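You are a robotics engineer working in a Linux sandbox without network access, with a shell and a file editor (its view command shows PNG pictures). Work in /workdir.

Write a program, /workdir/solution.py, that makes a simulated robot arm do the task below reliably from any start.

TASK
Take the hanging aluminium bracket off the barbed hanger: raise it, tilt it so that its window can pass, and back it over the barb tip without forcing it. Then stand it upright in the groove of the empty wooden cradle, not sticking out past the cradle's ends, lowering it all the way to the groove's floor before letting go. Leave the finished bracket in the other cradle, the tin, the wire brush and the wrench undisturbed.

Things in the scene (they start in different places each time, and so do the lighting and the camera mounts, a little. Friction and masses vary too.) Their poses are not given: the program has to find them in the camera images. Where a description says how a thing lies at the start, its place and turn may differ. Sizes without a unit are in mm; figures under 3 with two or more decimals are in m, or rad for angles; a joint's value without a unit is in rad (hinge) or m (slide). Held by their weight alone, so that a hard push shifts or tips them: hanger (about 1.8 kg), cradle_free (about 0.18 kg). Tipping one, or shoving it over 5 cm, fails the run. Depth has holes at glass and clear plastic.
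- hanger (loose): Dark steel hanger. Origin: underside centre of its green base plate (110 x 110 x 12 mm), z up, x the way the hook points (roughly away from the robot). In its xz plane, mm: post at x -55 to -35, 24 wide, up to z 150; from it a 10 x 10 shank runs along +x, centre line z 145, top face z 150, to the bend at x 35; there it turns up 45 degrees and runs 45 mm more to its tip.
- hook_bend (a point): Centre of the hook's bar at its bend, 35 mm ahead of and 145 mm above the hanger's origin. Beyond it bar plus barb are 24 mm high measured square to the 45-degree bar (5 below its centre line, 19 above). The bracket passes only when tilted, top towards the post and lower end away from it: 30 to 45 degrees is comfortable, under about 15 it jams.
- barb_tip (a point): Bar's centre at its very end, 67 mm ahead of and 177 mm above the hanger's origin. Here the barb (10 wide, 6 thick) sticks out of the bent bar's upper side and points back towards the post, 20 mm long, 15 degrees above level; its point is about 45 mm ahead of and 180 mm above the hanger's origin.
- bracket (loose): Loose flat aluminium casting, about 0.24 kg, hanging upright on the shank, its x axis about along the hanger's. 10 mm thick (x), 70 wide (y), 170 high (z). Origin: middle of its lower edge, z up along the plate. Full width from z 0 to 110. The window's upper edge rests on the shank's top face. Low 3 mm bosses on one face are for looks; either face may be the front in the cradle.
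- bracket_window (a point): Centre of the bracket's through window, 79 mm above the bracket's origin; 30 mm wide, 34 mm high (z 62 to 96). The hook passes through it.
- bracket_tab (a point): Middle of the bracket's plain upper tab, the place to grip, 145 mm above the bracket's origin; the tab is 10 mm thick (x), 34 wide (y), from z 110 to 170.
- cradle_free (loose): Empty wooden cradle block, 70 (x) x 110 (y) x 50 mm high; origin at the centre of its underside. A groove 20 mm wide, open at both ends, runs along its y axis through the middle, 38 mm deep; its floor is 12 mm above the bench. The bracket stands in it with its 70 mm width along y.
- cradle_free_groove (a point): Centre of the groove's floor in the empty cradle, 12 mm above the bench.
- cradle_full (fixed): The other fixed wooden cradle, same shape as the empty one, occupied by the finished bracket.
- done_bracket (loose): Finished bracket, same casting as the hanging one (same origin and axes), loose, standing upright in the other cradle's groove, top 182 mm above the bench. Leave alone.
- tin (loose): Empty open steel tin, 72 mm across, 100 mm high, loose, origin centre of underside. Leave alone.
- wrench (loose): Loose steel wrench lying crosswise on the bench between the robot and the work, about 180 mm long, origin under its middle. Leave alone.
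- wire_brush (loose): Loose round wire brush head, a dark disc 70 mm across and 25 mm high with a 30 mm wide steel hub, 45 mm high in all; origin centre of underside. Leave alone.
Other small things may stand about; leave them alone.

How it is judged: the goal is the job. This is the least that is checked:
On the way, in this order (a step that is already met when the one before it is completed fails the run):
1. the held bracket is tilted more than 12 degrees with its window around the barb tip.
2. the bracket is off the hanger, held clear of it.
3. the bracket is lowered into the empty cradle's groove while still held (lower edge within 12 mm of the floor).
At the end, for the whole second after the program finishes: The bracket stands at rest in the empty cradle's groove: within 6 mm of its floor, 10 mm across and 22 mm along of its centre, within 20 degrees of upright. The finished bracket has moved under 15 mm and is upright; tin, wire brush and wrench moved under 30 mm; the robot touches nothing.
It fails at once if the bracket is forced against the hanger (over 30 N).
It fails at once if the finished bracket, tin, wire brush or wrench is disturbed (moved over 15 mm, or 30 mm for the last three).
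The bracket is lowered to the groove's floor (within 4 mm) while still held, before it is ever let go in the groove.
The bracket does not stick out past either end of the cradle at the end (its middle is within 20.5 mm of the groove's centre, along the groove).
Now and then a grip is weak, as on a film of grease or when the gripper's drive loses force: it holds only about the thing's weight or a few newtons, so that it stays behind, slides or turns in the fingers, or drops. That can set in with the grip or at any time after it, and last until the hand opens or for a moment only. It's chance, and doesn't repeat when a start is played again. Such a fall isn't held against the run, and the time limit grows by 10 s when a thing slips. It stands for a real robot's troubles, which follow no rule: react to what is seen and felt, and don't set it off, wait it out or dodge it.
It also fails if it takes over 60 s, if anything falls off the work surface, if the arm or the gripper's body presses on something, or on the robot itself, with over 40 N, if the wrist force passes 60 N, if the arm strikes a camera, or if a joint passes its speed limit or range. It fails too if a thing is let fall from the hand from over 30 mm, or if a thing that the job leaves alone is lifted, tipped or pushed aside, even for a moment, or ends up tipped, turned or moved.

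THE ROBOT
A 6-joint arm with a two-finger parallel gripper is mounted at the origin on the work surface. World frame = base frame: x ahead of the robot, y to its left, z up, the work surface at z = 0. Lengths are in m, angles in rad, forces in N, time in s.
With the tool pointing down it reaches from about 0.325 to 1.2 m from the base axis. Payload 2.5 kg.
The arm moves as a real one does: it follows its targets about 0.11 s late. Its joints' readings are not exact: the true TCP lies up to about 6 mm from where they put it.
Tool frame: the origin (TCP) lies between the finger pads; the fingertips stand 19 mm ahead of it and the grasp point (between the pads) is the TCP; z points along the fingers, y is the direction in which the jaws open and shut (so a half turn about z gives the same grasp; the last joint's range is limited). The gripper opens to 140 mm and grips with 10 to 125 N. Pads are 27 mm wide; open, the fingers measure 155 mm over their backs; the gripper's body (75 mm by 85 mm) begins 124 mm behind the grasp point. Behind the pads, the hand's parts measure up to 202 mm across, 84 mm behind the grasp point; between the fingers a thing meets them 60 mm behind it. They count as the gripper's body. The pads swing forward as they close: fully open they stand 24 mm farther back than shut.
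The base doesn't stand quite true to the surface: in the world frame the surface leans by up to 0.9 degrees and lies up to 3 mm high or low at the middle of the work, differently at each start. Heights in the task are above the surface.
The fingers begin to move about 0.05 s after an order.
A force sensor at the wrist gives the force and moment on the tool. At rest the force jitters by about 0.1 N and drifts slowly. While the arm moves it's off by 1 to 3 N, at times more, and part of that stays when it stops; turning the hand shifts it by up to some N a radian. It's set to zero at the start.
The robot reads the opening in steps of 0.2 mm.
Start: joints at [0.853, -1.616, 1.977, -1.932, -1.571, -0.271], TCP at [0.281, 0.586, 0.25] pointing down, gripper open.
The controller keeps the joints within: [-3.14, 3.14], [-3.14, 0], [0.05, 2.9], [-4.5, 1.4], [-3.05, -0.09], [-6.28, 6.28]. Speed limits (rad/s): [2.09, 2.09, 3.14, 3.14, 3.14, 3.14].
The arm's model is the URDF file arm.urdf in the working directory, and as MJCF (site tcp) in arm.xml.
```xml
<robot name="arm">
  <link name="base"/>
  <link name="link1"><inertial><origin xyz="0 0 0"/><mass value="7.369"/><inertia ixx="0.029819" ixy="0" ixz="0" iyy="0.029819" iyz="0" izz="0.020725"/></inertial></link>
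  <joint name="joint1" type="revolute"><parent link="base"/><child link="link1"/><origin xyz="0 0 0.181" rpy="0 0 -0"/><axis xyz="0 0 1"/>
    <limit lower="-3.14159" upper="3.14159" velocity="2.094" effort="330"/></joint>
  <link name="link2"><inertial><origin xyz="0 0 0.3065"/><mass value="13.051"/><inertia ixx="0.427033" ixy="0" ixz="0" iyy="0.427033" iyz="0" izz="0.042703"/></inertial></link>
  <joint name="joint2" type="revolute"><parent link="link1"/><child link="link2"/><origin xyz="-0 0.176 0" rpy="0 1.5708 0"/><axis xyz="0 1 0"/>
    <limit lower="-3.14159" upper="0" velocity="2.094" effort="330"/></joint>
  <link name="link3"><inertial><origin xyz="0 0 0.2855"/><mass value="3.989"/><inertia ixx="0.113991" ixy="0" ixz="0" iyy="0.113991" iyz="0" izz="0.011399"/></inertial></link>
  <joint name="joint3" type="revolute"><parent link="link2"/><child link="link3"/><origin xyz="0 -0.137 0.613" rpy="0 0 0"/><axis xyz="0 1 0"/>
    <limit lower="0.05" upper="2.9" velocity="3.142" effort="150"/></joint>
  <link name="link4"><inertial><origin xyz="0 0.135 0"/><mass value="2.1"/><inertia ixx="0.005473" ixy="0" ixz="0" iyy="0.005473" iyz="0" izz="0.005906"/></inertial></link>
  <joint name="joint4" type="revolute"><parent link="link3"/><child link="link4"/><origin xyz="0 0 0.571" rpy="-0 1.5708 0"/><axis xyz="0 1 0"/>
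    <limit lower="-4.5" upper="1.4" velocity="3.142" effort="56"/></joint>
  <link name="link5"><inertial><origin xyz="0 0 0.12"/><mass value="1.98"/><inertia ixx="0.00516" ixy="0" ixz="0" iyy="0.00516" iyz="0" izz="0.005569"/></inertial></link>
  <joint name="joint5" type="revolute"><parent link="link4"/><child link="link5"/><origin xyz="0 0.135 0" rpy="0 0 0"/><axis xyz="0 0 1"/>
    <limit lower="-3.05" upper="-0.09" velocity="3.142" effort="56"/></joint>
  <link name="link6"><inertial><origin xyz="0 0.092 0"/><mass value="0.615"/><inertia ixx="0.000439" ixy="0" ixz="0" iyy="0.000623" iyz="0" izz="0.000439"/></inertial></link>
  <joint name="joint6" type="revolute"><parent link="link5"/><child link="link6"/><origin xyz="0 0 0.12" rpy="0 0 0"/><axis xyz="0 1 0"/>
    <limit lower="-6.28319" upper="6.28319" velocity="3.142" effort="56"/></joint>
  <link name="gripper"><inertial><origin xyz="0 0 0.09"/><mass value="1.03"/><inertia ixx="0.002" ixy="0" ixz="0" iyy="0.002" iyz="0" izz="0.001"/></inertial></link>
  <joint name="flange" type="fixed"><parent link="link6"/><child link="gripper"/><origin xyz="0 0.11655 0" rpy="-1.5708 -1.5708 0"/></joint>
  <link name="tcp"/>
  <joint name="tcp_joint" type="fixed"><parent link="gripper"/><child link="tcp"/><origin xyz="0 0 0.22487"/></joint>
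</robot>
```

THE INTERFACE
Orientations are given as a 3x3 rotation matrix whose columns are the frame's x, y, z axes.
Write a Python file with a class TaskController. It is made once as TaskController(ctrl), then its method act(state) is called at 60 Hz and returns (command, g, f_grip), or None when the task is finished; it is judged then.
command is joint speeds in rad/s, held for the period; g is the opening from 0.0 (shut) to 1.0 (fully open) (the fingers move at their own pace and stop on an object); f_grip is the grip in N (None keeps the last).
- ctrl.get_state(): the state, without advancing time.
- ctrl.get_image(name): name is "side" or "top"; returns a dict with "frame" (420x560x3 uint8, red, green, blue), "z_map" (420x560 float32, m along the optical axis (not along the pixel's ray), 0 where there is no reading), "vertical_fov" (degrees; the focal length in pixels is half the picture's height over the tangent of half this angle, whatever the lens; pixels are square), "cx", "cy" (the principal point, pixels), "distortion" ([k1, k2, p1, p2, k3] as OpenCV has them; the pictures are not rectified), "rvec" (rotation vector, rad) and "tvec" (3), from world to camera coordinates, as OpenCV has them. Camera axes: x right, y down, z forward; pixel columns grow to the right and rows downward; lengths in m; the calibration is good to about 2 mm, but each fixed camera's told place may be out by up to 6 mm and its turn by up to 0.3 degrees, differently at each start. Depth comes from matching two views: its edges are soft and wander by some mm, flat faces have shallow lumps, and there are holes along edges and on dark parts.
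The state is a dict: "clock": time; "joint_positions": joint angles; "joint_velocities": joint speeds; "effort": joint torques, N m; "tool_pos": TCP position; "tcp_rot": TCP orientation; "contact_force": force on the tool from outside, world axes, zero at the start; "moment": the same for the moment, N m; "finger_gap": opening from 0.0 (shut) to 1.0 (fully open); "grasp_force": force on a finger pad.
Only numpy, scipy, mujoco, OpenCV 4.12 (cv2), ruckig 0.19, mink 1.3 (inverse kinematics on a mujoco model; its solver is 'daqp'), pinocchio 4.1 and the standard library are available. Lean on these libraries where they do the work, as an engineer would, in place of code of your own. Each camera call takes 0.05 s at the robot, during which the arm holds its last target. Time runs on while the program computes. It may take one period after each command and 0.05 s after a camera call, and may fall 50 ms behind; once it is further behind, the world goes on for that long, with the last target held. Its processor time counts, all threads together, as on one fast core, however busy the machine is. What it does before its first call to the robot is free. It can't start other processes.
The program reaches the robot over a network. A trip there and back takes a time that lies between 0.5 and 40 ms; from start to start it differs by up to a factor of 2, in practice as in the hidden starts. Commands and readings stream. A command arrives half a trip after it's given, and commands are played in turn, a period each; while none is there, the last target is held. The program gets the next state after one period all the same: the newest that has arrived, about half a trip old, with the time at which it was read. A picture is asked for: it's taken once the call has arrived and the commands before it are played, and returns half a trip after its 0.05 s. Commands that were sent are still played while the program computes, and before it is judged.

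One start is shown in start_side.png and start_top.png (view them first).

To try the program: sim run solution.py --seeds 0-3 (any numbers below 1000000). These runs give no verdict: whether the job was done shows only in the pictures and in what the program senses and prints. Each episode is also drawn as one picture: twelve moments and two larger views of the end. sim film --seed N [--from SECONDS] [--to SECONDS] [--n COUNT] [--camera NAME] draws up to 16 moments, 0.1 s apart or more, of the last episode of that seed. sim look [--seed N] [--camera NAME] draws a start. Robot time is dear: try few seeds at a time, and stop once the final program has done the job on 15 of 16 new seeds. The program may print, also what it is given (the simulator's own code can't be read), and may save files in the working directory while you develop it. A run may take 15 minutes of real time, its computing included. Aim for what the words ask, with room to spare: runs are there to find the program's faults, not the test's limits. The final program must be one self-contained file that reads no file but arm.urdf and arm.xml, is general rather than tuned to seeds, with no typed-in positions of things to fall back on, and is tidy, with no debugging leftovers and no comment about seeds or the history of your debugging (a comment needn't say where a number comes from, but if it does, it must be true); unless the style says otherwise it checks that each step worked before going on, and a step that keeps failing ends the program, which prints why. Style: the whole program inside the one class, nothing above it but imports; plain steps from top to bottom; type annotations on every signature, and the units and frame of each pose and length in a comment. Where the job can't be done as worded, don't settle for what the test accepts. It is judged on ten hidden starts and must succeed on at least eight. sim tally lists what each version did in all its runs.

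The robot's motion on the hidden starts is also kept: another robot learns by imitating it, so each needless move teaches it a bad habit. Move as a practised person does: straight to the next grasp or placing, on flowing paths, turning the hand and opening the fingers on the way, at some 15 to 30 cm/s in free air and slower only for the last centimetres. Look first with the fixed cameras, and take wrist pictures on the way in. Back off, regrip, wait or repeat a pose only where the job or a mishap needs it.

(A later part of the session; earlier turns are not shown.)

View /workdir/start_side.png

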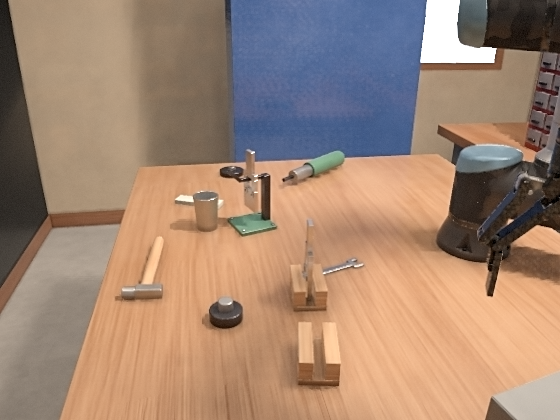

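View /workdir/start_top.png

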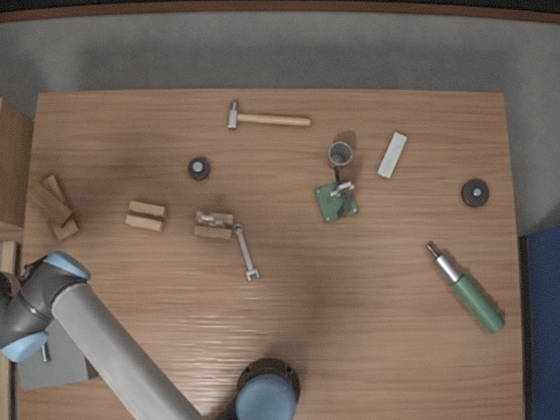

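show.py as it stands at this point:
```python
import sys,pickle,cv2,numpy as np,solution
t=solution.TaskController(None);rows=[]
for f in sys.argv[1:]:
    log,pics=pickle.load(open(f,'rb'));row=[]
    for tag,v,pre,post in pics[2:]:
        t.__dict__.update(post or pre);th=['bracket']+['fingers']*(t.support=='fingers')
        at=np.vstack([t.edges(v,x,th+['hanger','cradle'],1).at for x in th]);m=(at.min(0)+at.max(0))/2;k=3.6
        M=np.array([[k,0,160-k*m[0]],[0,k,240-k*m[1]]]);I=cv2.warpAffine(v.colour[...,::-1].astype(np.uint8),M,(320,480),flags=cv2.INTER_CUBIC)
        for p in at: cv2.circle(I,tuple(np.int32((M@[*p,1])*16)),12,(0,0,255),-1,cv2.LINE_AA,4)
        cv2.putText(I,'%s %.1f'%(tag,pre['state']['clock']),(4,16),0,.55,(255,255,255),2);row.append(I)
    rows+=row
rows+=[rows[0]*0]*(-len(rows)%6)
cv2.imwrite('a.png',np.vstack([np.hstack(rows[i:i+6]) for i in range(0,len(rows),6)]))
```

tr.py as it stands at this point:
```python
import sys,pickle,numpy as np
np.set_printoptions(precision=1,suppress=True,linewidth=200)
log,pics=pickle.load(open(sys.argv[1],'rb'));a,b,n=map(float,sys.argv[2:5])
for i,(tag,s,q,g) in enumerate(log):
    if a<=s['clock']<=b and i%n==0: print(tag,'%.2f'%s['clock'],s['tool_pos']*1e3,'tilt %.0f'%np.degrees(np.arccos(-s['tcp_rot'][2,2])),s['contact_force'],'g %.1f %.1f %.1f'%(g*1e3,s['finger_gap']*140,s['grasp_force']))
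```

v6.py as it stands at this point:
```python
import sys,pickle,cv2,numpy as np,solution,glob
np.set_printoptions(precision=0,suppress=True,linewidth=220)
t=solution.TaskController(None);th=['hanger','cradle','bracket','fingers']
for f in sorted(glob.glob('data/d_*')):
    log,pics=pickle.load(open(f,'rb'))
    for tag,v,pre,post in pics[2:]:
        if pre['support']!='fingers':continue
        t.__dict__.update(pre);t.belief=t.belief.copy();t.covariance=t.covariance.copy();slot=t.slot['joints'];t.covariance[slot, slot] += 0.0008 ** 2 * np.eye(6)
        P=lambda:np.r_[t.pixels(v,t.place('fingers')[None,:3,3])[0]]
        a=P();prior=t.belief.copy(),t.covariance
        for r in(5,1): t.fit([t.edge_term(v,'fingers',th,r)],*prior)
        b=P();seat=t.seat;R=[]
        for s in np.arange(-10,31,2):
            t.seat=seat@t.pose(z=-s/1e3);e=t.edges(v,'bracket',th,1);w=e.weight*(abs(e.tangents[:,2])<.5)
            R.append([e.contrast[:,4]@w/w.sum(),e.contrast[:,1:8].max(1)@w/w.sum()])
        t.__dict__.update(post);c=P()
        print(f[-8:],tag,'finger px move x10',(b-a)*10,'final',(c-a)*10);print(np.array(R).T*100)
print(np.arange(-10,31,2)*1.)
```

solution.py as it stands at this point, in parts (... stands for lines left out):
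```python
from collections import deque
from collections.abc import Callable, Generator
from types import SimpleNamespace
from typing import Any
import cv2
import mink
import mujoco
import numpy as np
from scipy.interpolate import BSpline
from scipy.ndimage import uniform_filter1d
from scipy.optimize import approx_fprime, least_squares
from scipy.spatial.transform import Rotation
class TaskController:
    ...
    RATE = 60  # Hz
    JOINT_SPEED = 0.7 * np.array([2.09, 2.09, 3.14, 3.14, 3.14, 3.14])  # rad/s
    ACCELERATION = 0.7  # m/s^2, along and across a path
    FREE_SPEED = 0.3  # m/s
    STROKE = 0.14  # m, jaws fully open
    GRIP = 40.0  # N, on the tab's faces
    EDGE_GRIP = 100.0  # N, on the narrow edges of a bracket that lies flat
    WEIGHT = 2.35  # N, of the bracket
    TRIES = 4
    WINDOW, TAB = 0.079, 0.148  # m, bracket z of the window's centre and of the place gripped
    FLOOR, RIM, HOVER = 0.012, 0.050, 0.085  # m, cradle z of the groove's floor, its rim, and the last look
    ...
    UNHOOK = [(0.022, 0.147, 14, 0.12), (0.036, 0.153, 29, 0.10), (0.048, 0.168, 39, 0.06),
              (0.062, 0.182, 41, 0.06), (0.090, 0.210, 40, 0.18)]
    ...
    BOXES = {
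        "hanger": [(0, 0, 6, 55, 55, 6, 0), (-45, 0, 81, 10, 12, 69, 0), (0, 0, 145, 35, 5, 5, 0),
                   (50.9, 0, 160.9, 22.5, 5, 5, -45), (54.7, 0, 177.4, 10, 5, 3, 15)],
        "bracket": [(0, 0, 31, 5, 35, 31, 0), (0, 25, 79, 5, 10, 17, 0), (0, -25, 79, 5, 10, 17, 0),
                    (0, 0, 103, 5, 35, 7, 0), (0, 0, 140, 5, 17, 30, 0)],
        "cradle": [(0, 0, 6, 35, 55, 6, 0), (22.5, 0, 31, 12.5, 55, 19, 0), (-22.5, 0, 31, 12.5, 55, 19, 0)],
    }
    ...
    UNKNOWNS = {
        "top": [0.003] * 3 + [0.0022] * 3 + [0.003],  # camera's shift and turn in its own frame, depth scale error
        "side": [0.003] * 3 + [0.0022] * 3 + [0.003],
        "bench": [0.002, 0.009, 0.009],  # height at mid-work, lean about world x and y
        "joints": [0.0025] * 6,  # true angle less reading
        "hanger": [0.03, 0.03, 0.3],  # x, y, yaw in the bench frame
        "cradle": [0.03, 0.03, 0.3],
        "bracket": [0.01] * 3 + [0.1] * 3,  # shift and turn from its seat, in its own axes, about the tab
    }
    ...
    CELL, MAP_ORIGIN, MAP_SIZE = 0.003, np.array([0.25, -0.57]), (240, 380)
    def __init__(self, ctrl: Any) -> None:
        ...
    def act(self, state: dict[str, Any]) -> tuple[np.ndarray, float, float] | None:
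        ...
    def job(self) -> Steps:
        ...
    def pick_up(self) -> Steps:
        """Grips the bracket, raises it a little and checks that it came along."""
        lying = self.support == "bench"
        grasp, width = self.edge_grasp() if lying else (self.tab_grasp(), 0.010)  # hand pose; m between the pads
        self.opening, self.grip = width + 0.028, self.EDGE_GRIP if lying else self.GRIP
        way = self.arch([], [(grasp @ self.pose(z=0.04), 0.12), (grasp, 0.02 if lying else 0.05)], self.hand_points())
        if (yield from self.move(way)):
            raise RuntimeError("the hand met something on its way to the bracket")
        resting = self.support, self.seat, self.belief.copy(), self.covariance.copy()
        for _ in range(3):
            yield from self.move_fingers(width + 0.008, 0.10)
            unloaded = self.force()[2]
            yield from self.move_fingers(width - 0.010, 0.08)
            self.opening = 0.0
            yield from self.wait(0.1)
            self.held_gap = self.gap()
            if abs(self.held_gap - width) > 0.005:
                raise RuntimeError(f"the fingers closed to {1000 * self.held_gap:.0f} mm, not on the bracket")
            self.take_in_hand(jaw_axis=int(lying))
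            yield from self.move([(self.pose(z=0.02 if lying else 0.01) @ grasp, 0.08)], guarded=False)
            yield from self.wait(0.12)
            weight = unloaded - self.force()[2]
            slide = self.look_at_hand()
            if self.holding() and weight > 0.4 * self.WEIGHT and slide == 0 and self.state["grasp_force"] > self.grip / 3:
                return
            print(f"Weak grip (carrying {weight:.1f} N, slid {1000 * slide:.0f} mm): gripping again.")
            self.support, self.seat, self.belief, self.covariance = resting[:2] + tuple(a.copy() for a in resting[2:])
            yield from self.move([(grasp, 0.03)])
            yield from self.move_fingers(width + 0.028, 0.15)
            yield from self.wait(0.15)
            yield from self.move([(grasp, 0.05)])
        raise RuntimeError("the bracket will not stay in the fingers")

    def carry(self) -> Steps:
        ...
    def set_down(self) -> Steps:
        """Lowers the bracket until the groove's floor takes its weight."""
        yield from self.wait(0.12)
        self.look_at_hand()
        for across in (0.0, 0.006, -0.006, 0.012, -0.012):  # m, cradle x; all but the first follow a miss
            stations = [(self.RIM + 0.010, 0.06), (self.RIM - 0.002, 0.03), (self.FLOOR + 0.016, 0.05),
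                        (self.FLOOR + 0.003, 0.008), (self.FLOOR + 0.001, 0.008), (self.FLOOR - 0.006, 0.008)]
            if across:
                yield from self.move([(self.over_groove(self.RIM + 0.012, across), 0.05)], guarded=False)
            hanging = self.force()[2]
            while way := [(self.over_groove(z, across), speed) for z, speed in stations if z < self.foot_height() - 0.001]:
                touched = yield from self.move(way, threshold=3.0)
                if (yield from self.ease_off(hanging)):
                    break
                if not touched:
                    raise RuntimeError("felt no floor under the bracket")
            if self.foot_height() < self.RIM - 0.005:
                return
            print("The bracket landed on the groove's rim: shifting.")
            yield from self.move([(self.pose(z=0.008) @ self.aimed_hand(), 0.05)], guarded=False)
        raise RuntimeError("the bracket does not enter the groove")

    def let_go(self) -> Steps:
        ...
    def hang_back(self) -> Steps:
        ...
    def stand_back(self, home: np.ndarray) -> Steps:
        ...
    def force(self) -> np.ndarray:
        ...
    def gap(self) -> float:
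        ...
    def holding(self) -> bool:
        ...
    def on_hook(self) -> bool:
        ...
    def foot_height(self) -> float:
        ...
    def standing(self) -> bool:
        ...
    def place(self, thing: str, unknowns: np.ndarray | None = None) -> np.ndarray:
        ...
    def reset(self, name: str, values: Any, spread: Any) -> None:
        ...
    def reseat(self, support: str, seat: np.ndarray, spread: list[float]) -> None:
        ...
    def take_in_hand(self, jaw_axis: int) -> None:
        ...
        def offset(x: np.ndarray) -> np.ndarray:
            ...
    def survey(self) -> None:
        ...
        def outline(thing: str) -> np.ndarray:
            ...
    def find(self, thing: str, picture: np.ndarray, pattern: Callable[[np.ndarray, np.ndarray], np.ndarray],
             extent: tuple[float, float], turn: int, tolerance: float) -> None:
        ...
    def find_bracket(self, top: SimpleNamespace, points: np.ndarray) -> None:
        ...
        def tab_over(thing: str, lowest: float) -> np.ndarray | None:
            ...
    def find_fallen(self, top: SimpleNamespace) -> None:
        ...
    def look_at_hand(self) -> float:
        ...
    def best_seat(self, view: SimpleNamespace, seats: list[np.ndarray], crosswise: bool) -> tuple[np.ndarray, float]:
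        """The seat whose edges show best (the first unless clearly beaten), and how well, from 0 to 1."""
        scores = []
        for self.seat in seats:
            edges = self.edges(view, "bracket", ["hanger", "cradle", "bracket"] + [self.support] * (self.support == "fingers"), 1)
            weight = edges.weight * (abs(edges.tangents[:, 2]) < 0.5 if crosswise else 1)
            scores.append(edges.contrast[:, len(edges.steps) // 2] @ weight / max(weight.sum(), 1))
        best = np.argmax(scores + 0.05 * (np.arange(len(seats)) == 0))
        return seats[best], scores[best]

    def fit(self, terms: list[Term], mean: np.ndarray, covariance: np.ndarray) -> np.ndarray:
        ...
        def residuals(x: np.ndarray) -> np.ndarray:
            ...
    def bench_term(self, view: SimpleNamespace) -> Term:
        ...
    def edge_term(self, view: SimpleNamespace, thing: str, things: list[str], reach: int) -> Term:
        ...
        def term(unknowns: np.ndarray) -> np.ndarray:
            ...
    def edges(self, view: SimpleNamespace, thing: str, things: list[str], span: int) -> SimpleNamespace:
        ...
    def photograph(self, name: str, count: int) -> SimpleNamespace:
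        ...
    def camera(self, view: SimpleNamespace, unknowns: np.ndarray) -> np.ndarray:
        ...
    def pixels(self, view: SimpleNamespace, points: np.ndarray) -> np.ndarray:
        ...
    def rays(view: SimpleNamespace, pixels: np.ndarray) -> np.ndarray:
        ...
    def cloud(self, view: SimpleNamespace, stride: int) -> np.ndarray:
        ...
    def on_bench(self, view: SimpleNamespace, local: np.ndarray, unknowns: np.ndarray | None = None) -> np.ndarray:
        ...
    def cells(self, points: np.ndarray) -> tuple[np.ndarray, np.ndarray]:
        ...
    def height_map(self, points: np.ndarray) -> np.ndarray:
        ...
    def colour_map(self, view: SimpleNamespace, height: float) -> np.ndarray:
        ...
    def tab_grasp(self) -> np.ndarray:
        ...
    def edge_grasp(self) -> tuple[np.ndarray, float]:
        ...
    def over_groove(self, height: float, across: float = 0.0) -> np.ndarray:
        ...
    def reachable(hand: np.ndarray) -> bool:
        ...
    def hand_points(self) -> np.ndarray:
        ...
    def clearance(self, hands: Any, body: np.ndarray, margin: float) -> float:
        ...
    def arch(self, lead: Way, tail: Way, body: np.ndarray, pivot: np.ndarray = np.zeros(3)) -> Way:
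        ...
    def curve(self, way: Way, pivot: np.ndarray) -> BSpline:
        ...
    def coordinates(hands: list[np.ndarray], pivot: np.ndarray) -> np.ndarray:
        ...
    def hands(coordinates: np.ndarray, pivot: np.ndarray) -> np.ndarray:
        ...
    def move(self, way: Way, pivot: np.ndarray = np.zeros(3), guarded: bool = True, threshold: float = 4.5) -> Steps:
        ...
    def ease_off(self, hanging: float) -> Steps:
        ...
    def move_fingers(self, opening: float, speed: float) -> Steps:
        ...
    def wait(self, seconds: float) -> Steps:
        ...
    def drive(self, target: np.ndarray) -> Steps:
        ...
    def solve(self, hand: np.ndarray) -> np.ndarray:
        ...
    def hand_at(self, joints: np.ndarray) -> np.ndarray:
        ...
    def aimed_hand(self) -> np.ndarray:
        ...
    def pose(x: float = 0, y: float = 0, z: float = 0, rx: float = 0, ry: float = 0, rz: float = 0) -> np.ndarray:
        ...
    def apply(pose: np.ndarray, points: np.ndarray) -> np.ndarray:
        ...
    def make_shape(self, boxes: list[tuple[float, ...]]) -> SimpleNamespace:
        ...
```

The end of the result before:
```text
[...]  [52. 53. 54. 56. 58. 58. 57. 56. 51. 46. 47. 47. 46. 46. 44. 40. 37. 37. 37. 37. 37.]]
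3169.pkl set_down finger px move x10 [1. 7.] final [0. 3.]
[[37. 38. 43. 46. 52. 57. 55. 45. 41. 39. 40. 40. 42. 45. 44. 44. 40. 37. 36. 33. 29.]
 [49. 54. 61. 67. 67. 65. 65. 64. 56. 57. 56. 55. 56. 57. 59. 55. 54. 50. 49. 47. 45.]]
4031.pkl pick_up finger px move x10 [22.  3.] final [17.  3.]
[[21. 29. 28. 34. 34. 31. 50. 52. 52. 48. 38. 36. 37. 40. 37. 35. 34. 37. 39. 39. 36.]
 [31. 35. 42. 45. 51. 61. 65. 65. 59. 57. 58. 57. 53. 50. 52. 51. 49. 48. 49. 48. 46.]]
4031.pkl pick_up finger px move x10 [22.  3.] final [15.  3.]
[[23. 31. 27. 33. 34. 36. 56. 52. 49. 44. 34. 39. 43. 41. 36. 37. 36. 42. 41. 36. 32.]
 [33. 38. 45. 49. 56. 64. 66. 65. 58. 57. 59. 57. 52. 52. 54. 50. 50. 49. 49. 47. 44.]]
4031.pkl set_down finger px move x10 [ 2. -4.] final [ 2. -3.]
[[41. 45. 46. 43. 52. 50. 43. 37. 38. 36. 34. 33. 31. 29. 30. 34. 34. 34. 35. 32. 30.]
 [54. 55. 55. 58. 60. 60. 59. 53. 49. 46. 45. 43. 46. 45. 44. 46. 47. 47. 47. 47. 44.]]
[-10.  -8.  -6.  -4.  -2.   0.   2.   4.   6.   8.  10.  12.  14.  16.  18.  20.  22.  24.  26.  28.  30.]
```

```bash
cd /workdir; python - <<'E'
s=open('solution.py').read()
s=s.replace("edges.contrast[:, len(edges.steps) // 2] @ weight","edges.contrast[:, 1:-1].max(axis=1) @ weight")
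s=s.replace("""        self.look_at_hand()
        for across""","""        slide = self.look_at_hand()
        for across""").replace("(self.FLOOR - 0.006, 0.008)]","(self.FLOOR - 0.008 - slide, 0.008)]")
open('solution.py','w').write(s)
E
sim run dev.py --seeds 4-11 | grep -v drawn
```

```text
seed 4: ran (13.32 s, 0.56 s of it while the program computed)
  peaks (forces smoothed over 0.04 s; joint_speed as a share of its limit): {'wrist_N': 5.13, 'joint_speed': 0.37}
  printed:
     survey hanger H [ 519.7  181.9 -318. ] C [ 538.1  -91.3 -265.6] B [ 10.7  -0.3 133. ]
     look hanger [ 10.5  -0.4 142.6] -> [  8.1  -0.7 142.8] slide 0.0 F [ 0.5  0.2 -2.6] grasp 39
     look cradle [-0.4  0.1 84.8] -> [ 1.8  0.2 85.5] slide 0.0 F [ 0.2  0.4 -2.8] grasp 39
     ease True [-0.1 -0.  13.2] [-0.2 -0.1  0.3] 0.35s
     seat 0 0.63
    12.0 s: the bracket stands in the cradle.
      data/d_14487773853.pkl
seed 5: ran (14.14 s, 0.58 s of it while the program computed)
  peaks (forces smoothed over 0.04 s; joint_speed as a share of its limit): {'wrist_N': 5.54, 'joint_speed': 0.3}
  printed:
     survey hanger H [ 549.5   61.3 -102. ] C [ 556.5 -306.2 -213.9] B [ -7.8  -0.3 133. ]
     look hanger [ -7.9  -0.1 142.6] -> [ -8.4  -0.1 142.6] slide 0.0 F [ 0.1  0.2 -2.6] grasp 39
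     look cradle [-0.4  0.3 84.7] -> [ 1.6  0.9 85.3] slide 0.0 F [ 0.2 -0.2 -2.8] grasp 39
     ease True [-0.1  0.  13.1] [ 0.  -0.2  0.3] 0.28s
     seat 0 0.59
    12.8 s: the bracket stands in the cradle.
      data/d_14488445245.pkl
seed 6: ran (16.53 s, 0.56 s of it while the program computed)
  peaks (forces smoothed over 0.04 s; joint_speed as a share of its limit): {'wrist_N': 6.11, 'joint_speed': 0.39}
  printed:
     survey hanger H [ 475.4 -327.   -76.7] C [ 543.9  310.  -134.8] B [ 11.    1.4 133. ]
     look hanger [ 10.9   1.6 142.7] -> [ 12.7   1.2 143. ] slide 0.0 F [-0.7 -0.1 -2.5] grasp 40
     look cradle [-0.4 -0.2 84.8] -> [-4.9 -0.8 84.5] slide 0.0 F [-0.2  0.2 -2.3] grasp 40
     ease True [-0.  -0.  13.3] [-0.8 -0.4  0.6] 0.23s
     seat 0 0.61
    15.2 s: the bracket stands in the cradle.
      data/d_14491884922.pkl
seed 7: ran (15.87 s, 0.53 s of it while the program computed)
  peaks (forces smoothed over 0.04 s; joint_speed as a share of its limit): {'wrist_N': 5.52, 'joint_speed': 0.41}
  printed:
     survey hanger H [ 434.7 -307.5 -237.7] C [553.6 120.6 258.1] B [  2.1  -0.3 133. ]
     look hanger [  2.1  -0.1 142.7] -> [  5.2  -0.1 142.8] slide 0.0 F [-0.2  0.2 -1.9] grasp 40
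     look cradle [-0.4  0.2 84.9] -> [-2.9  1.4 84.2] slide 0.0 F [-0.2  0.3 -2.2] grasp 40
     ease True [-0.1  0.1 11.9] [-0.3  0.2  0.6] 0.23s
     seat 0 0.57
    14.5 s: the bracket stands in the cradle.
      data/d_14488839735.pkl
seed 8: ran (30.5 s, 2.09 s of it while the program computed)
  peaks (forces smoothed over 0.04 s; joint_speed as a share of its limit): {'wrist_N': 1.58, 'joint_speed': 0.44}
  printed:
     survey hanger H [374.4 392.7 535.9] C [ 465.9 -199.1 -110.2] B [-59.4   4.8 542.8]
    4.5 s: the fingers closed to 0 mm, not on the bracket
     survey hanger H [373.9 392.  538.7] C [ 465.7 -199.4 -108.9] B [-47.2  -0.1 534.4]
    12.8 s: the fingers closed to 0 mm, not on the bracket
     survey hanger H [373.8 391.8 537. ] C [ 465.6 -199.5 -108.9] B [-48.2  -0.4 548.9]
    21.0 s: the fingers closed to 0 mm, not on the bracket
     survey hanger H [373.7 391.7 536.5] C [ 465.5 -199.6 -109.6] B [-59.7   3.2 537.2]
    29.2 s: the fingers closed to 0 mm, not on the bracket
    Giving up after 4 tries.
      data/d_14526049436.pkl
seed 9: ran (32.12 s, 1.02 s of it while the program computed)
  peaks (forces smoothed over 0.04 s; joint_speed as a share of its limit): {'wrist_N': 16.64, 'joint_speed': 0.54}
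  printed:
     survey hanger H [ 440.  -221.6  332.6] C [484.8 150.  328.7] B [ 15.3  -0.6 133. ]
     seat 4 0.65
     look hanger [ 15.1  -0.5 142.6] -> [ 24.6  -2.3 135.8] slide 0.007999999999999998 F [ 0.2 -0.1 -2.4] grasp 47
    Weak grip (carrying 2.5 N, slid 8 mm): gripping again.
     seat 3 0.63
     look hanger [ 15.1  -0.5 142.6] -> [ 25.   -2.2 137.7] slide 0.006000000000000001 F [-0.2  0.2 -2.5] grasp 40
    Weak grip (carrying 2.3 N, slid 6 mm): gripping again.
     seat 3 0.63
     look hanger [ 15.1  -0.5 142.6] -> [ 24.7  -2.2 137.6] slide 0.005999999999999999 F [-0.2  0.3 -2.6] grasp 40
    Weak grip (carrying 2.5 N, slid 6 mm): gripping again.
    11.2 s: the bracket will not stay in the fingers
     survey hanger H [ 438.5 -220.8  311.2] C [484.1 149.6 329.8] B [ 26.5  -1.1 133. ]
     look hanger [ 26.4  -1.2 142.9] -> [ 35.6  -1.8 142.9] slide 0.0 F [-0.3  0.2 -2.3] grasp 40
     look cradle [-0.4  0.2 84.9] -> [-2.6  0.4 85.1] slide 0.0 F [-0.1  0.  -2.2] grasp 40
     ease True [ 0.1 -0.1 11.6] [-0.2 -0.2  0.6] 0.23s
     seat 0 0.60
    30.8 s: the bracket stands in the cradle.
      data/d_14536726565.pkl
seed 10: ran (14.44 s, 0.52 s of it while the program computed)
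  peaks (forces smoothed over 0.04 s; joint_speed as a share of its limit): {'wrist_N': 5.58, 'joint_speed': 0.38}
  printed:
     survey hanger H [ 525.7 -130.9  -11.4] C [629.6  83.2 274.3] B [  9.4  -0.1 133. ]
     look hanger [  9.2   0.1 142.6] -> [ 10.2   0.1 142.6] slide 0.0 F [-0.5 -0.1 -2.3] grasp 40
     look cradle [-0.4  0.2 84.8] -> [-0.9  0.3 84.8] slide 0.0 F [-0.1 -0.5 -2.9] grasp 40
     ease True [-0.   0.1 11.6] [-0.1 -0.2 -0. ] 0.23s
     seat 0 0.55
    13.1 s: the bracket stands in the cradle.
      data/d_14509749132.pkl
seed 11: ran (16.11 s, 0.57 s of it while the program computed)
  peaks (forces smoothed over 0.04 s; joint_speed as a share of its limit): {'wrist_N': 5.95, 'joint_speed': 0.44}
  printed:
     survey hanger H [ 390.3 -325.1 -567.9] C [445.2 113.  282.7] B [  1.9   0.5 133. ]
     look hanger [  1.8   0.6 142.6] -> [  2.9  -0.  142.9] slide 0.0 F [-0.2 -0.1 -2.4] grasp 39
     look cradle [-0.5  0.2 84.9] -> [-0.8  0.1 85.2] slide 0.0 F [ 0.3 -0.4 -2.6] grasp 39
     ease True [-0.1  0.  12. ] [-0.  -0.2  0.5] 0.28s
     seat 0 0.60
    14.8 s: the bracket stands in the cradle.
      data/d_14512264604.pkl
8 run
```

```bash
cd /workdir; cat > sv.py <<'E'
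import sys,pickle,cv2,numpy as np,solution
t=solution.TaskController(None);rows=[]
for f in sys.argv[1:]:
    f,_,i=f.partition(':');i=int(i or 0)
    log,pics=pickle.load(open(f,'rb'));row=[];t.__dict__.update(pics[i][3]);A=['hanger','cradle','bracket']
    for tag,v,pre,post in pics[i:i+2]:
        for th in (['hanger']+['bracket']*(t.support=='hanger'),['cradle'] if t.support=='hanger' else ['bracket']):
            at=np.vstack([t.edges(v,x,A,1).at for x in th]);m=(at.min(0)+at.max(0))/2;k=4 if v.name=='side' else 5
            M=np.array([[k,0,240-k*m[0]],[0,k,240-k*m[1]]]);I=cv2.warpAffine(v.colour[...,::-1].astype(np.uint8),M,(480,480),flags=cv2.INTER_CUBIC)
            for p in at: cv2.circle(I,tuple(np.int32((M@[*p,1])*16)),14,(0,0,255),-1,cv2.LINE_AA,4)
            row.append(I)
    rows.append(np.hstack(row));print(np.round(t.belief[:23]*1e3,1))
cv2.imwrite('b.png',np.vstack(rows))
E
python sv.py data/d_14526049436.pkl data/d_14536726565.pkl data/d_14491884922.pkl; python show.py data/d_14536726565.pkl data/d_14491884922.pkl; ls pics
```

View /workdir/b.png

View /workdir/a.png

```text
[-1.1 -1.7 -0.4  1.2 -1.4  1.  -1.9  1.3 -0.4  1.4  1.1  0.1 -0.5  3.1
  0.2 -2.   6.8  0.  -0.   0.   0.  -0.   0. ]
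[ 0.2 -0.1  0.7  0.8  1.8 -0.5 -3.3  0.2  3.3  1.3 -3.4  0.8 -1.5  1.
 -1.9 -3.3 10.6  0.  -0.  -0.  -0.  -0.   0. ]
[ 0.5 -0.7  0.8 -1.2  1.9 -1.5 -1.1  0.9 -1.1 -0.8 -1.3  1.4  1.2  0.4
  0.3  0.4  9.  -0.   0.  -0.   0.  -0.   0. ]
film_11_0.png
film_11_1.png
film_11_2.png
film_15_0.png
film_15_1.png
film_15_2.png
film_15_3.png
film_23_10.png
film_23_11.png
film_23_4.png
film_23_5.png
film_23_6.png
film_23_7.png
film_23_8.png
film_23_9.png
part_0_0.png
```

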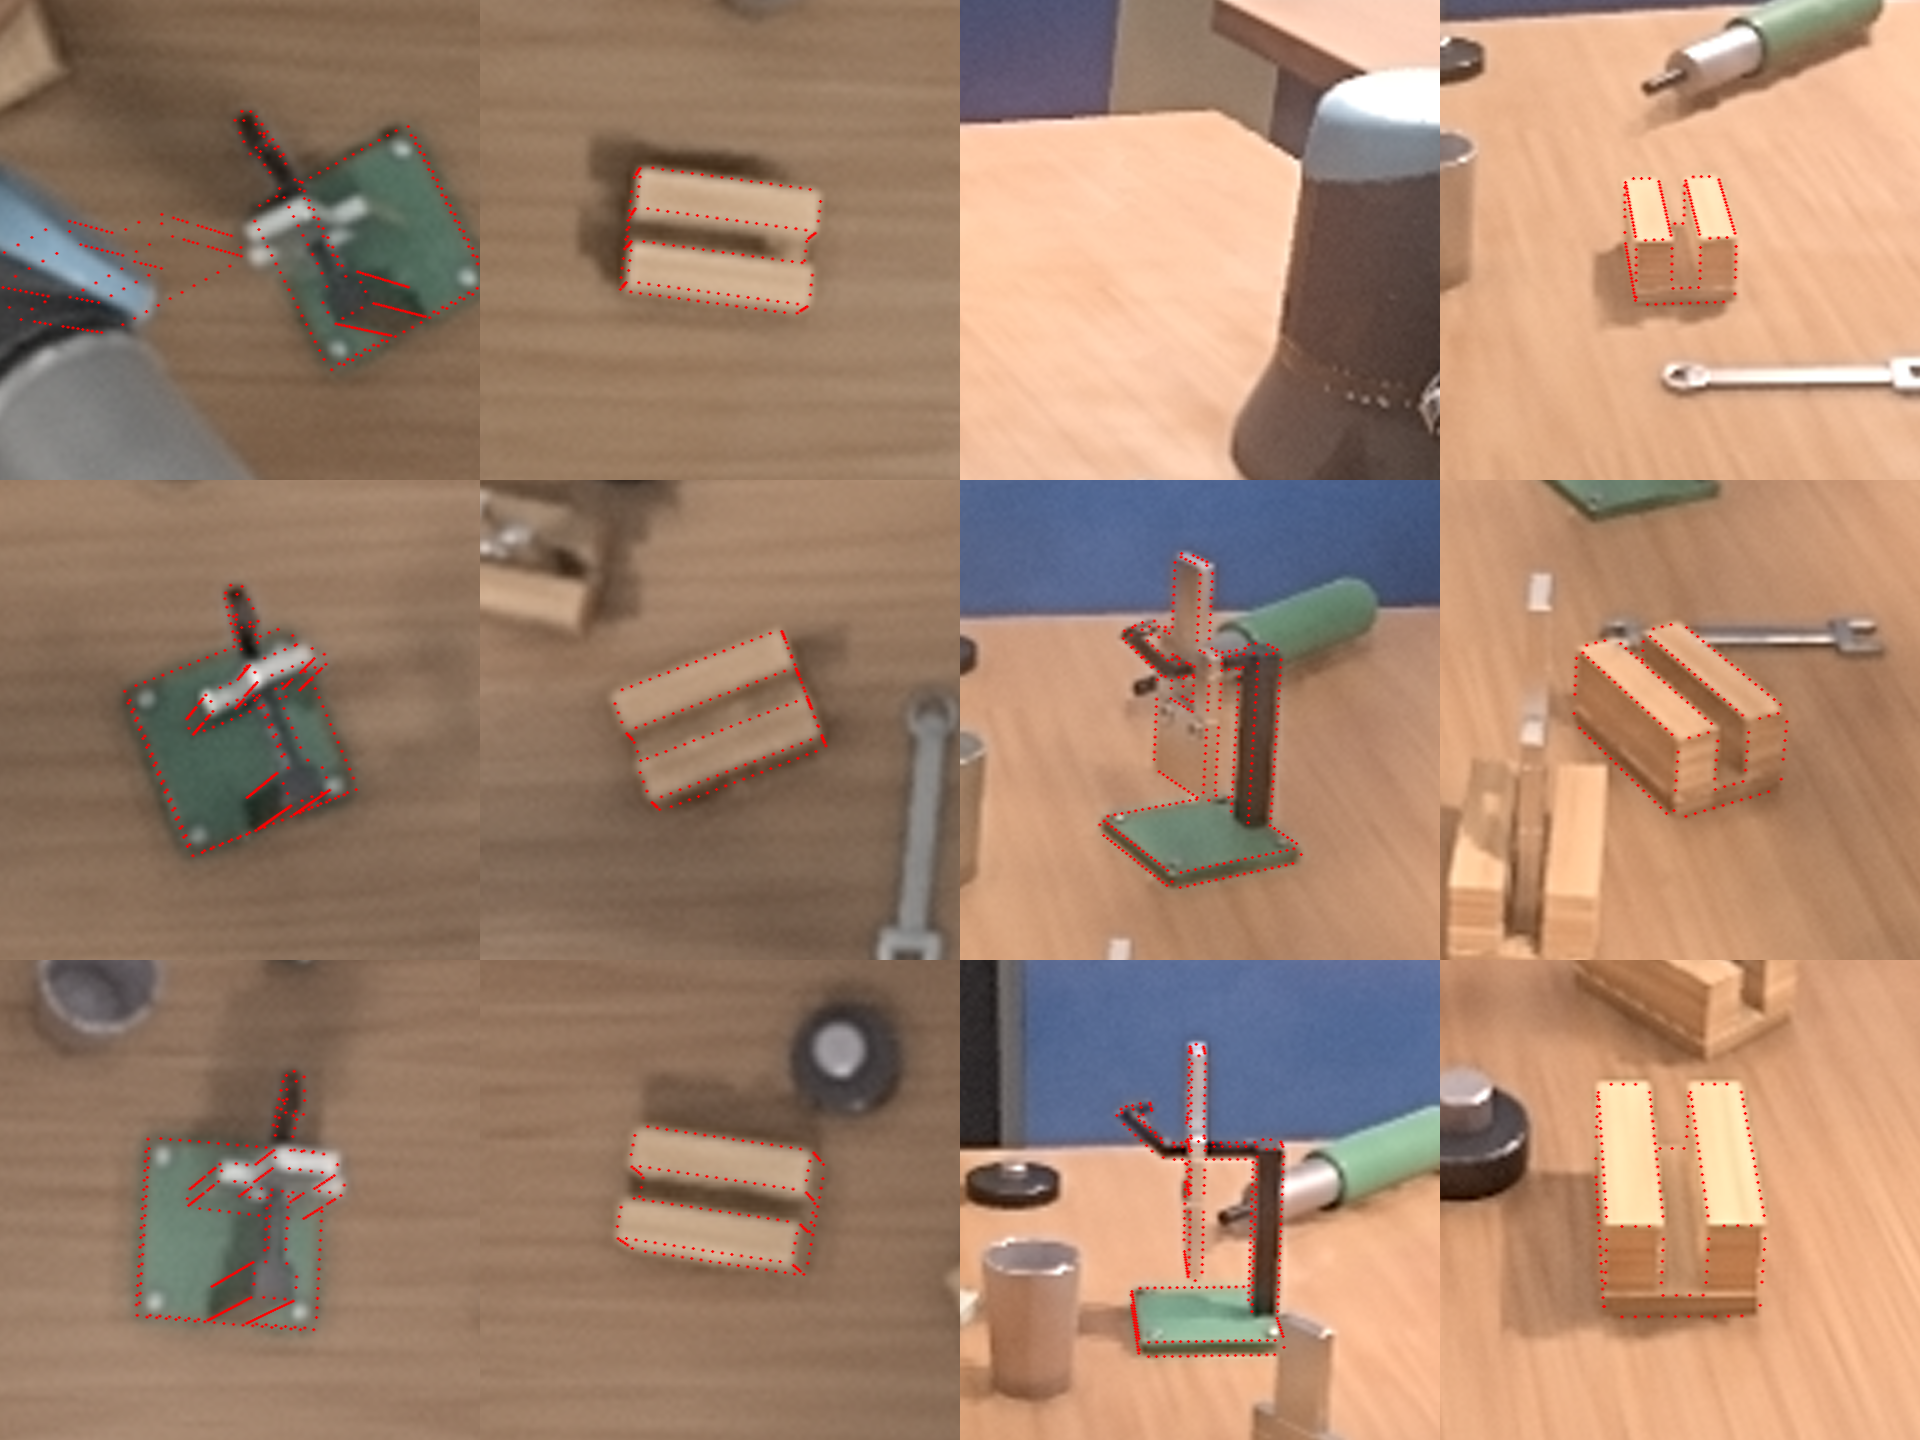

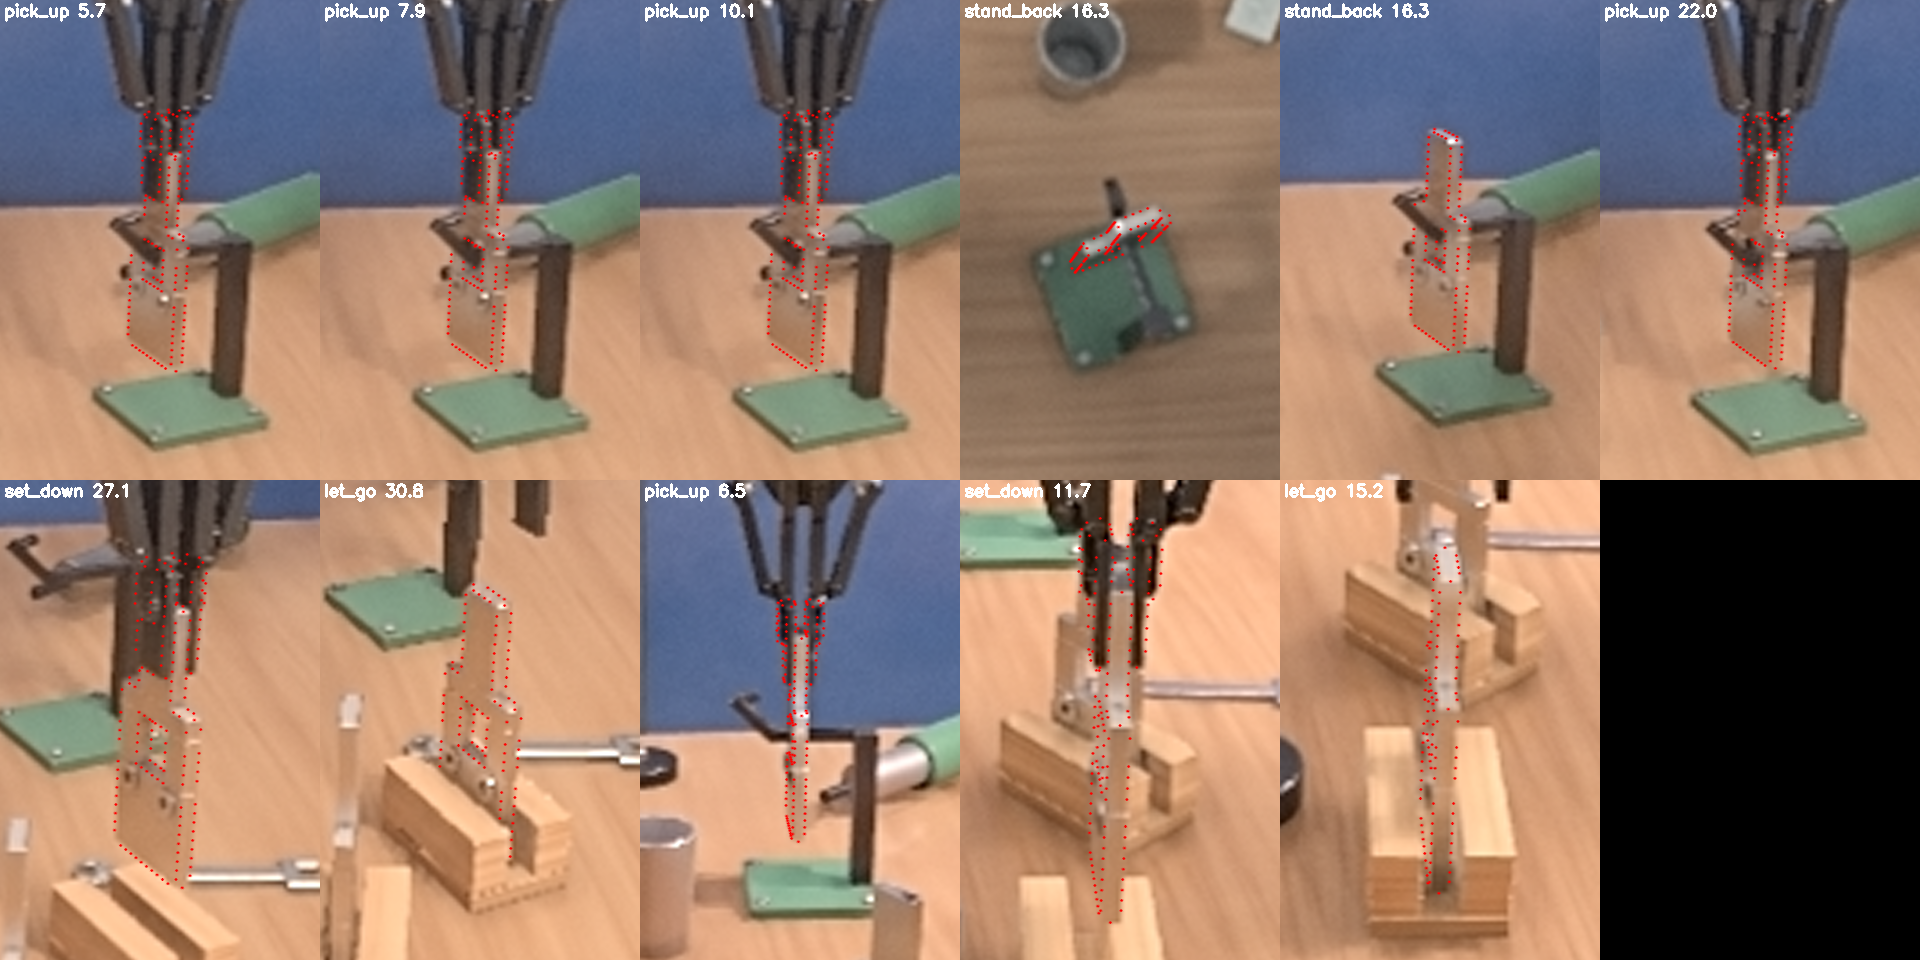

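```bash
cd /workdir; sed -i "s#glob.glob('data/d_\*')#sys.argv[1:]#; s#b=P();seat#print((np.linalg.inv(t.place('hanger'))@t.place('bracket'))[:3,3]*1e3,t.belief[t.slot['bracket']]*1e3,t.belief[t.slot['joints']]*1e3);b=P();seat#" v6.py; python v6.py data/d_14536726565.pkl; python tr.py data/d_14536726565.pkl 4.2 7.2 3
```

```text
[22. -0. 64.] [-0.  3.  1.  1.  0.  0.] [ 1.  1. -1. -1.  1.  0.]
6565.pkl pick_up finger px move x10 [-24.   2.] final [-26.   3.]
[[26. 26. 33. 30. 26. 29. 28. 42. 55. 56. 41. 34. 33. 36. 39. 30. 40. 37. 32. 30. 27.]
 [37. 39. 42. 42. 43. 44. 54. 62. 64. 65. 62. 54. 46. 48. 50. 48. 46. 46. 44. 41. 37.]]
[22. -0. 64.] [0. 3. 0. 1. 0. 0.] [ 1.  1. -1. -1.  1.  0.]
6565.pkl pick_up finger px move x10 [-25.   0.] final [-27.   1.]
[[24. 27. 29. 26. 27. 31. 44. 47. 46. 44. 34. 34. 38. 38. 38. 44. 38. 27. 33. 32. 27.]
 [36. 36. 37. 39. 43. 55. 57. 61. 63. 61. 50. 46. 47. 50. 50. 50. 49. 46. 40. 38. 37.]]
[22. -0. 64.] [0. 3. 1. 1. 0. 0.] [ 1.  1. -1. -1.  1.  0.]
6565.pkl pick_up finger px move x10 [-25.   2.] final [-27.   2.]
[[22. 26. 27. 28. 26. 30. 45. 50. 49. 42. 28. 36. 38. 37. 40. 44. 40. 28. 31. 30. 27.]
 [34. 36. 39. 39. 45. 55. 58. 62. 63. 60. 50. 46. 47. 49. 50. 51. 50. 46. 41. 38. 37.]]
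[32. -1. 64.] [ 0.  3. -0.  1.  0.  0.] [ 0.  1. -1. -1.  1.  0.]
6565.pkl pick_up finger px move x10 [-21.  -2.] final [-25.  -1.]
[[29. 26. 25. 28. 28. 33. 49. 49. 37. 32. 26. 31. 39. 37. 41. 37. 35. 26. 32. 29. 26.]
 [38. 37. 39. 38. 47. 56. 57. 58. 58. 51. 43. 45. 48. 50. 51. 49. 47. 44. 39. 38. 35.]]
[155. 340.  85.] [ 0. -2. -2.  2. -0. -1.] [ 4. -1. -1. -0.  3.  0.]
6565.pkl set_down finger px move x10 [ 9. -1.] final [10. -1.]
[[23. 26. 30. 45. 61. 52. 39. 32. 31. 31. 27. 26. 30. 34. 25. 38. 41. 42. 26. 25. 21.]
 [34. 40. 52. 61. 65. 67. 59. 47. 42. 39. 39. 37. 41. 41. 49. 49. 48. 49. 47. 37. 33.]]
[-10.  -8.  -6.  -4.  -2.   0.   2.   4.   6.   8.  10.  12.  14.  16.  18.  20.  22.  24.  26.  28.  30.]
pick_up 4.24 [ 457.3 -216.6  250.2] tilt 1 [0.2 0.1 0.5] g 38.0 38.0 0.0
pick_up 4.29 [ 457.2 -216.6  242.8] tilt 1 [-0.6  0.9 -0.1] g 38.0 38.0 0.0
pick_up 4.34 [ 457.1 -216.5  235.8] tilt 1 [-0.1  0.9 -0.5] g 38.0 38.0 0.0
pick_up 4.39 [ 457.  -216.5  229.4] tilt 1 [-0.2  0.3 -0.5] g 38.0 38.0 0.0
pick_up 4.44 [ 456.9 -216.5  223.7] tilt 1 [ 0.7  0.5 -1.1] g 38.0 38.0 0.0
pick_up 4.49 [ 456.8 -216.5  218.7] tilt 1 [-0.   0.6 -0.1] g 38.0 38.0 0.0
pick_up 4.54 [ 456.8 -216.5  214.4] tilt 1 [-0.   0.2 -0.1] g 38.0 38.0 0.0
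pick_up 4.59 [ 456.8 -216.5  210.5] tilt 1 [-0.2  0.4 -0.3] g 38.0 38.0 0.0
pick_up 4.64 [ 456.7 -216.5  207.3] tilt 1 [ 0.2  0.4 -0.7] g 38.0 38.0 0.0
pick_up 4.69 [ 456.7 -216.5  204.8] tilt 1 [ 0.1 -0.3 -0.8] g 38.0 38.0 0.0
pick_up 4.74 [ 456.6 -216.5  203.3] tilt 1 [ 0.1 -0.2 -0.7] g 34.7 38.0 0.0
pick_up 4.79 [ 456.6 -216.5  202.6] tilt 1 [-0.1  0.2 -0.2] g 29.7 36.9 0.0
pick_up 4.84 [ 456.7 -216.5  202.4] tilt 1 [-0.1  0.4 -0.2] g 24.7 32.1 0.0
pick_up 4.89 [ 456.7 -216.6  202.4] tilt 1 [-0.1  0.6  0.2] g 19.7 27.1 0.0
pick_up 4.94 [ 456.7 -216.6  202.4] tilt 1 [-0.   0.6  0.2] g 15.4 22.2 0.0
pick_up 4.99 [ 456.7 -216.6  202.4] tilt 1 [ 0.   0.3 -0. ] g 11.6 17.4 0.0
pick_up 5.04 [ 456.7 -216.6  202.4] tilt 1 [-2.3 -0.4  1. ] g 7.7 13.6 5.4
pick_up 5.09 [ 456.7 -216.6  202.3] tilt 1 [6.3 2.6 2.9] g 3.9 9.9 15.3
pick_up 5.14 [ 456.8 -216.7  202.5] tilt 1 [ 0.2  0.9 -0.7] g 0.0 8.8 40.6
pick_up 5.19 [ 456.8 -216.6  202.5] tilt 1 [0.  0.3 0.6] g 0.0 8.8 40.9
pick_up 5.24 [ 456.8 -216.6  202.5] tilt 1 [0.  0.3 0.7] g 0.0 8.8 40.9
pick_up 5.29 [ 456.8 -216.6  202.5] tilt 1 [0.2 0.4 0.6] g 0.0 8.8 40.9
pick_up 5.34 [ 456.8 -216.6  202.5] tilt 1 [0.2 0.2 0.2] g 0.0 8.8 40.8
pick_up 5.39 [ 456.7 -216.6  202.5] tilt 1 [ 0.2  0.2 -1.8] g 0.0 9.6 13.6
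pick_up 5.44 [ 456.6 -216.5  203.1] tilt 1 [ 0.2  0.3 -2. ] g 0.0 9.6 11.5
pick_up 5.49 [ 456.6 -216.4  204.8] tilt 1 [-0.6  0.1 -2.1] g 0.0 9.6 11.0
pick_up 5.54 [ 456.6 -216.4  207.2] tilt 1 [ 0.1  0.2 -2.1] g 0.0 8.5 47.3
pick_up 5.59 [ 456.6 -216.5  209.6] tilt 1 [-0.1 -0.  -1.6] g 0.0 8.5 47.3
pick_up 5.64 [ 456.7 -216.6  211.2] tilt 1 [-0.2  0.2 -1.7] g 0.0 8.5 47.3
pick_up 5.69 [ 456.7 -216.6  211.9] tilt 1 [ 0.  -0.1 -2.3] g 0.0 8.5 47.3
pick_up 5.74 [ 456.7 -216.5  212.1] tilt 1 [ 0.2  0.1 -2.4] g 0.0 8.5 47.3
pick_up 5.85 [ 456.6 -216.5  212.2] tilt 1 [-0.   0.2 -2.7] g 0.0 8.5 47.3
pick_up 5.90 [ 456.6 -216.5  212.2] tilt 1 [ 0.   0.3 -2.7] g 0.0 8.5 47.3
pick_up 5.95 [ 456.7 -216.5  211.9] tilt 1 [-0.   0.3 -2.1] g 0.0 8.5 47.3
pick_up 6.00 [ 456.7 -216.5  211.3] tilt 1 [-0.1  0.3 -2. ] g 0.0 8.5 47.3
pick_up 6.05 [ 456.7 -216.5  210.2] tilt 1 [ 0.2  0.5 -2.3] g 0.0 8.5 47.3
pick_up 6.10 [ 456.7 -216.5  208.8] tilt 1 [ 0.1  0.3 -2.2] g 0.0 8.5 47.3
pick_up 6.15 [ 456.7 -216.5  207.3] tilt 1 [-0.2  0.1 -2.4] g 0.0 8.5 47.3
pick_up 6.20 [ 456.6 -216.5  205.8] tilt 1 [-0.1  0.5 -2.9] g 0.0 8.5 47.3
pick_up 6.25 [ 456.7 -216.6  204.5] tilt 1 [-2.   3.2 18.3] g 0.0 8.5 49.7
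pick_up 6.30 [ 457.3 -217.1  204.6] tilt 1 [-1.6  1.8 15.8] g 7.1 8.5 49.5
pick_up 6.35 [ 457.2 -217.   204.8] tilt 1 [ 0.1 -0.7  3.8] g 14.2 8.5 48.1
pick_up 6.40 [ 457.  -216.8  204.7] tilt 1 [-0.4  0.3 -0.8] g 21.4 11.0 0.0
pick_up 6.45 [ 456.8 -216.6  204.6] tilt 1 [-0.1  0.1 -0.4] g 28.5 17.8 0.0
pick_up 6.50 [ 456.7 -216.6  204.5] tilt 1 [ 0.2  0.2 -0.3] g 35.6 25.0 0.0
pick_up 6.55 [ 456.7 -216.6  204.5] tilt 1 [-0.   0.1 -0.2] g 38.0 32.1 0.0
pick_up 6.60 [ 456.7 -216.6  204.5] tilt 1 [-0.   0.1 -0.3] g 38.0 37.7 0.0
pick_up 6.65 [ 456.7 -216.6  204.5] tilt 1 [-0.1  0.2 -0.3] g 38.0 38.0 0.0
pick_up 6.70 [ 456.7 -216.6  204.5] tilt 1 [ 0.1  0.1 -0.3] g 38.0 38.0 0.0
pick_up 6.75 [ 456.7 -216.6  204.5] tilt 1 [-0.   0.1 -0.5] g 38.0 38.0 0.0
pick_up 6.80 [ 456.7 -216.6  204.5] tilt 1 [-0.   0.1 -0.1] g 38.0 38.0 0.0
pick_up 6.85 [ 456.8 -216.6  204.1] tilt 1 [-0.   0.1 -0. ] g 38.0 38.0 0.0
pick_up 6.90 [ 456.8 -216.6  203.5] tilt 1 [ 0.1  0.2 -0.2] g 38.0 38.0 0.0
pick_up 6.95 [ 456.7 -216.6  202.9] tilt 1 [-0.1 -0.  -0.4] g 33.0 38.0 0.0
pick_up 7.00 [ 456.7 -216.6  202.5] tilt 1 [-0.5  0.1 -0.2] g 28.0 35.3 0.0
pick_up 7.05 [ 456.7 -216.6  202.4] tilt 1 [-0.3  0.1 -0.2] g 23.0 30.4 0.0
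pick_up 7.10 [ 456.7 -216.6  202.4] tilt 1 [-0.2  0.  -0.2] g 18.0 25.4 0.0
pick_up 7.15 [ 456.7 -216.6  202.4] tilt 1 [-0.3 -0.  -0.3] g 14.1 20.5 0.0
pick_up 7.20 [ 456.7 -216.6  202.4] tilt 1 [-0.2 -0.  -0.2] g 10.3 16.0 0.0
```

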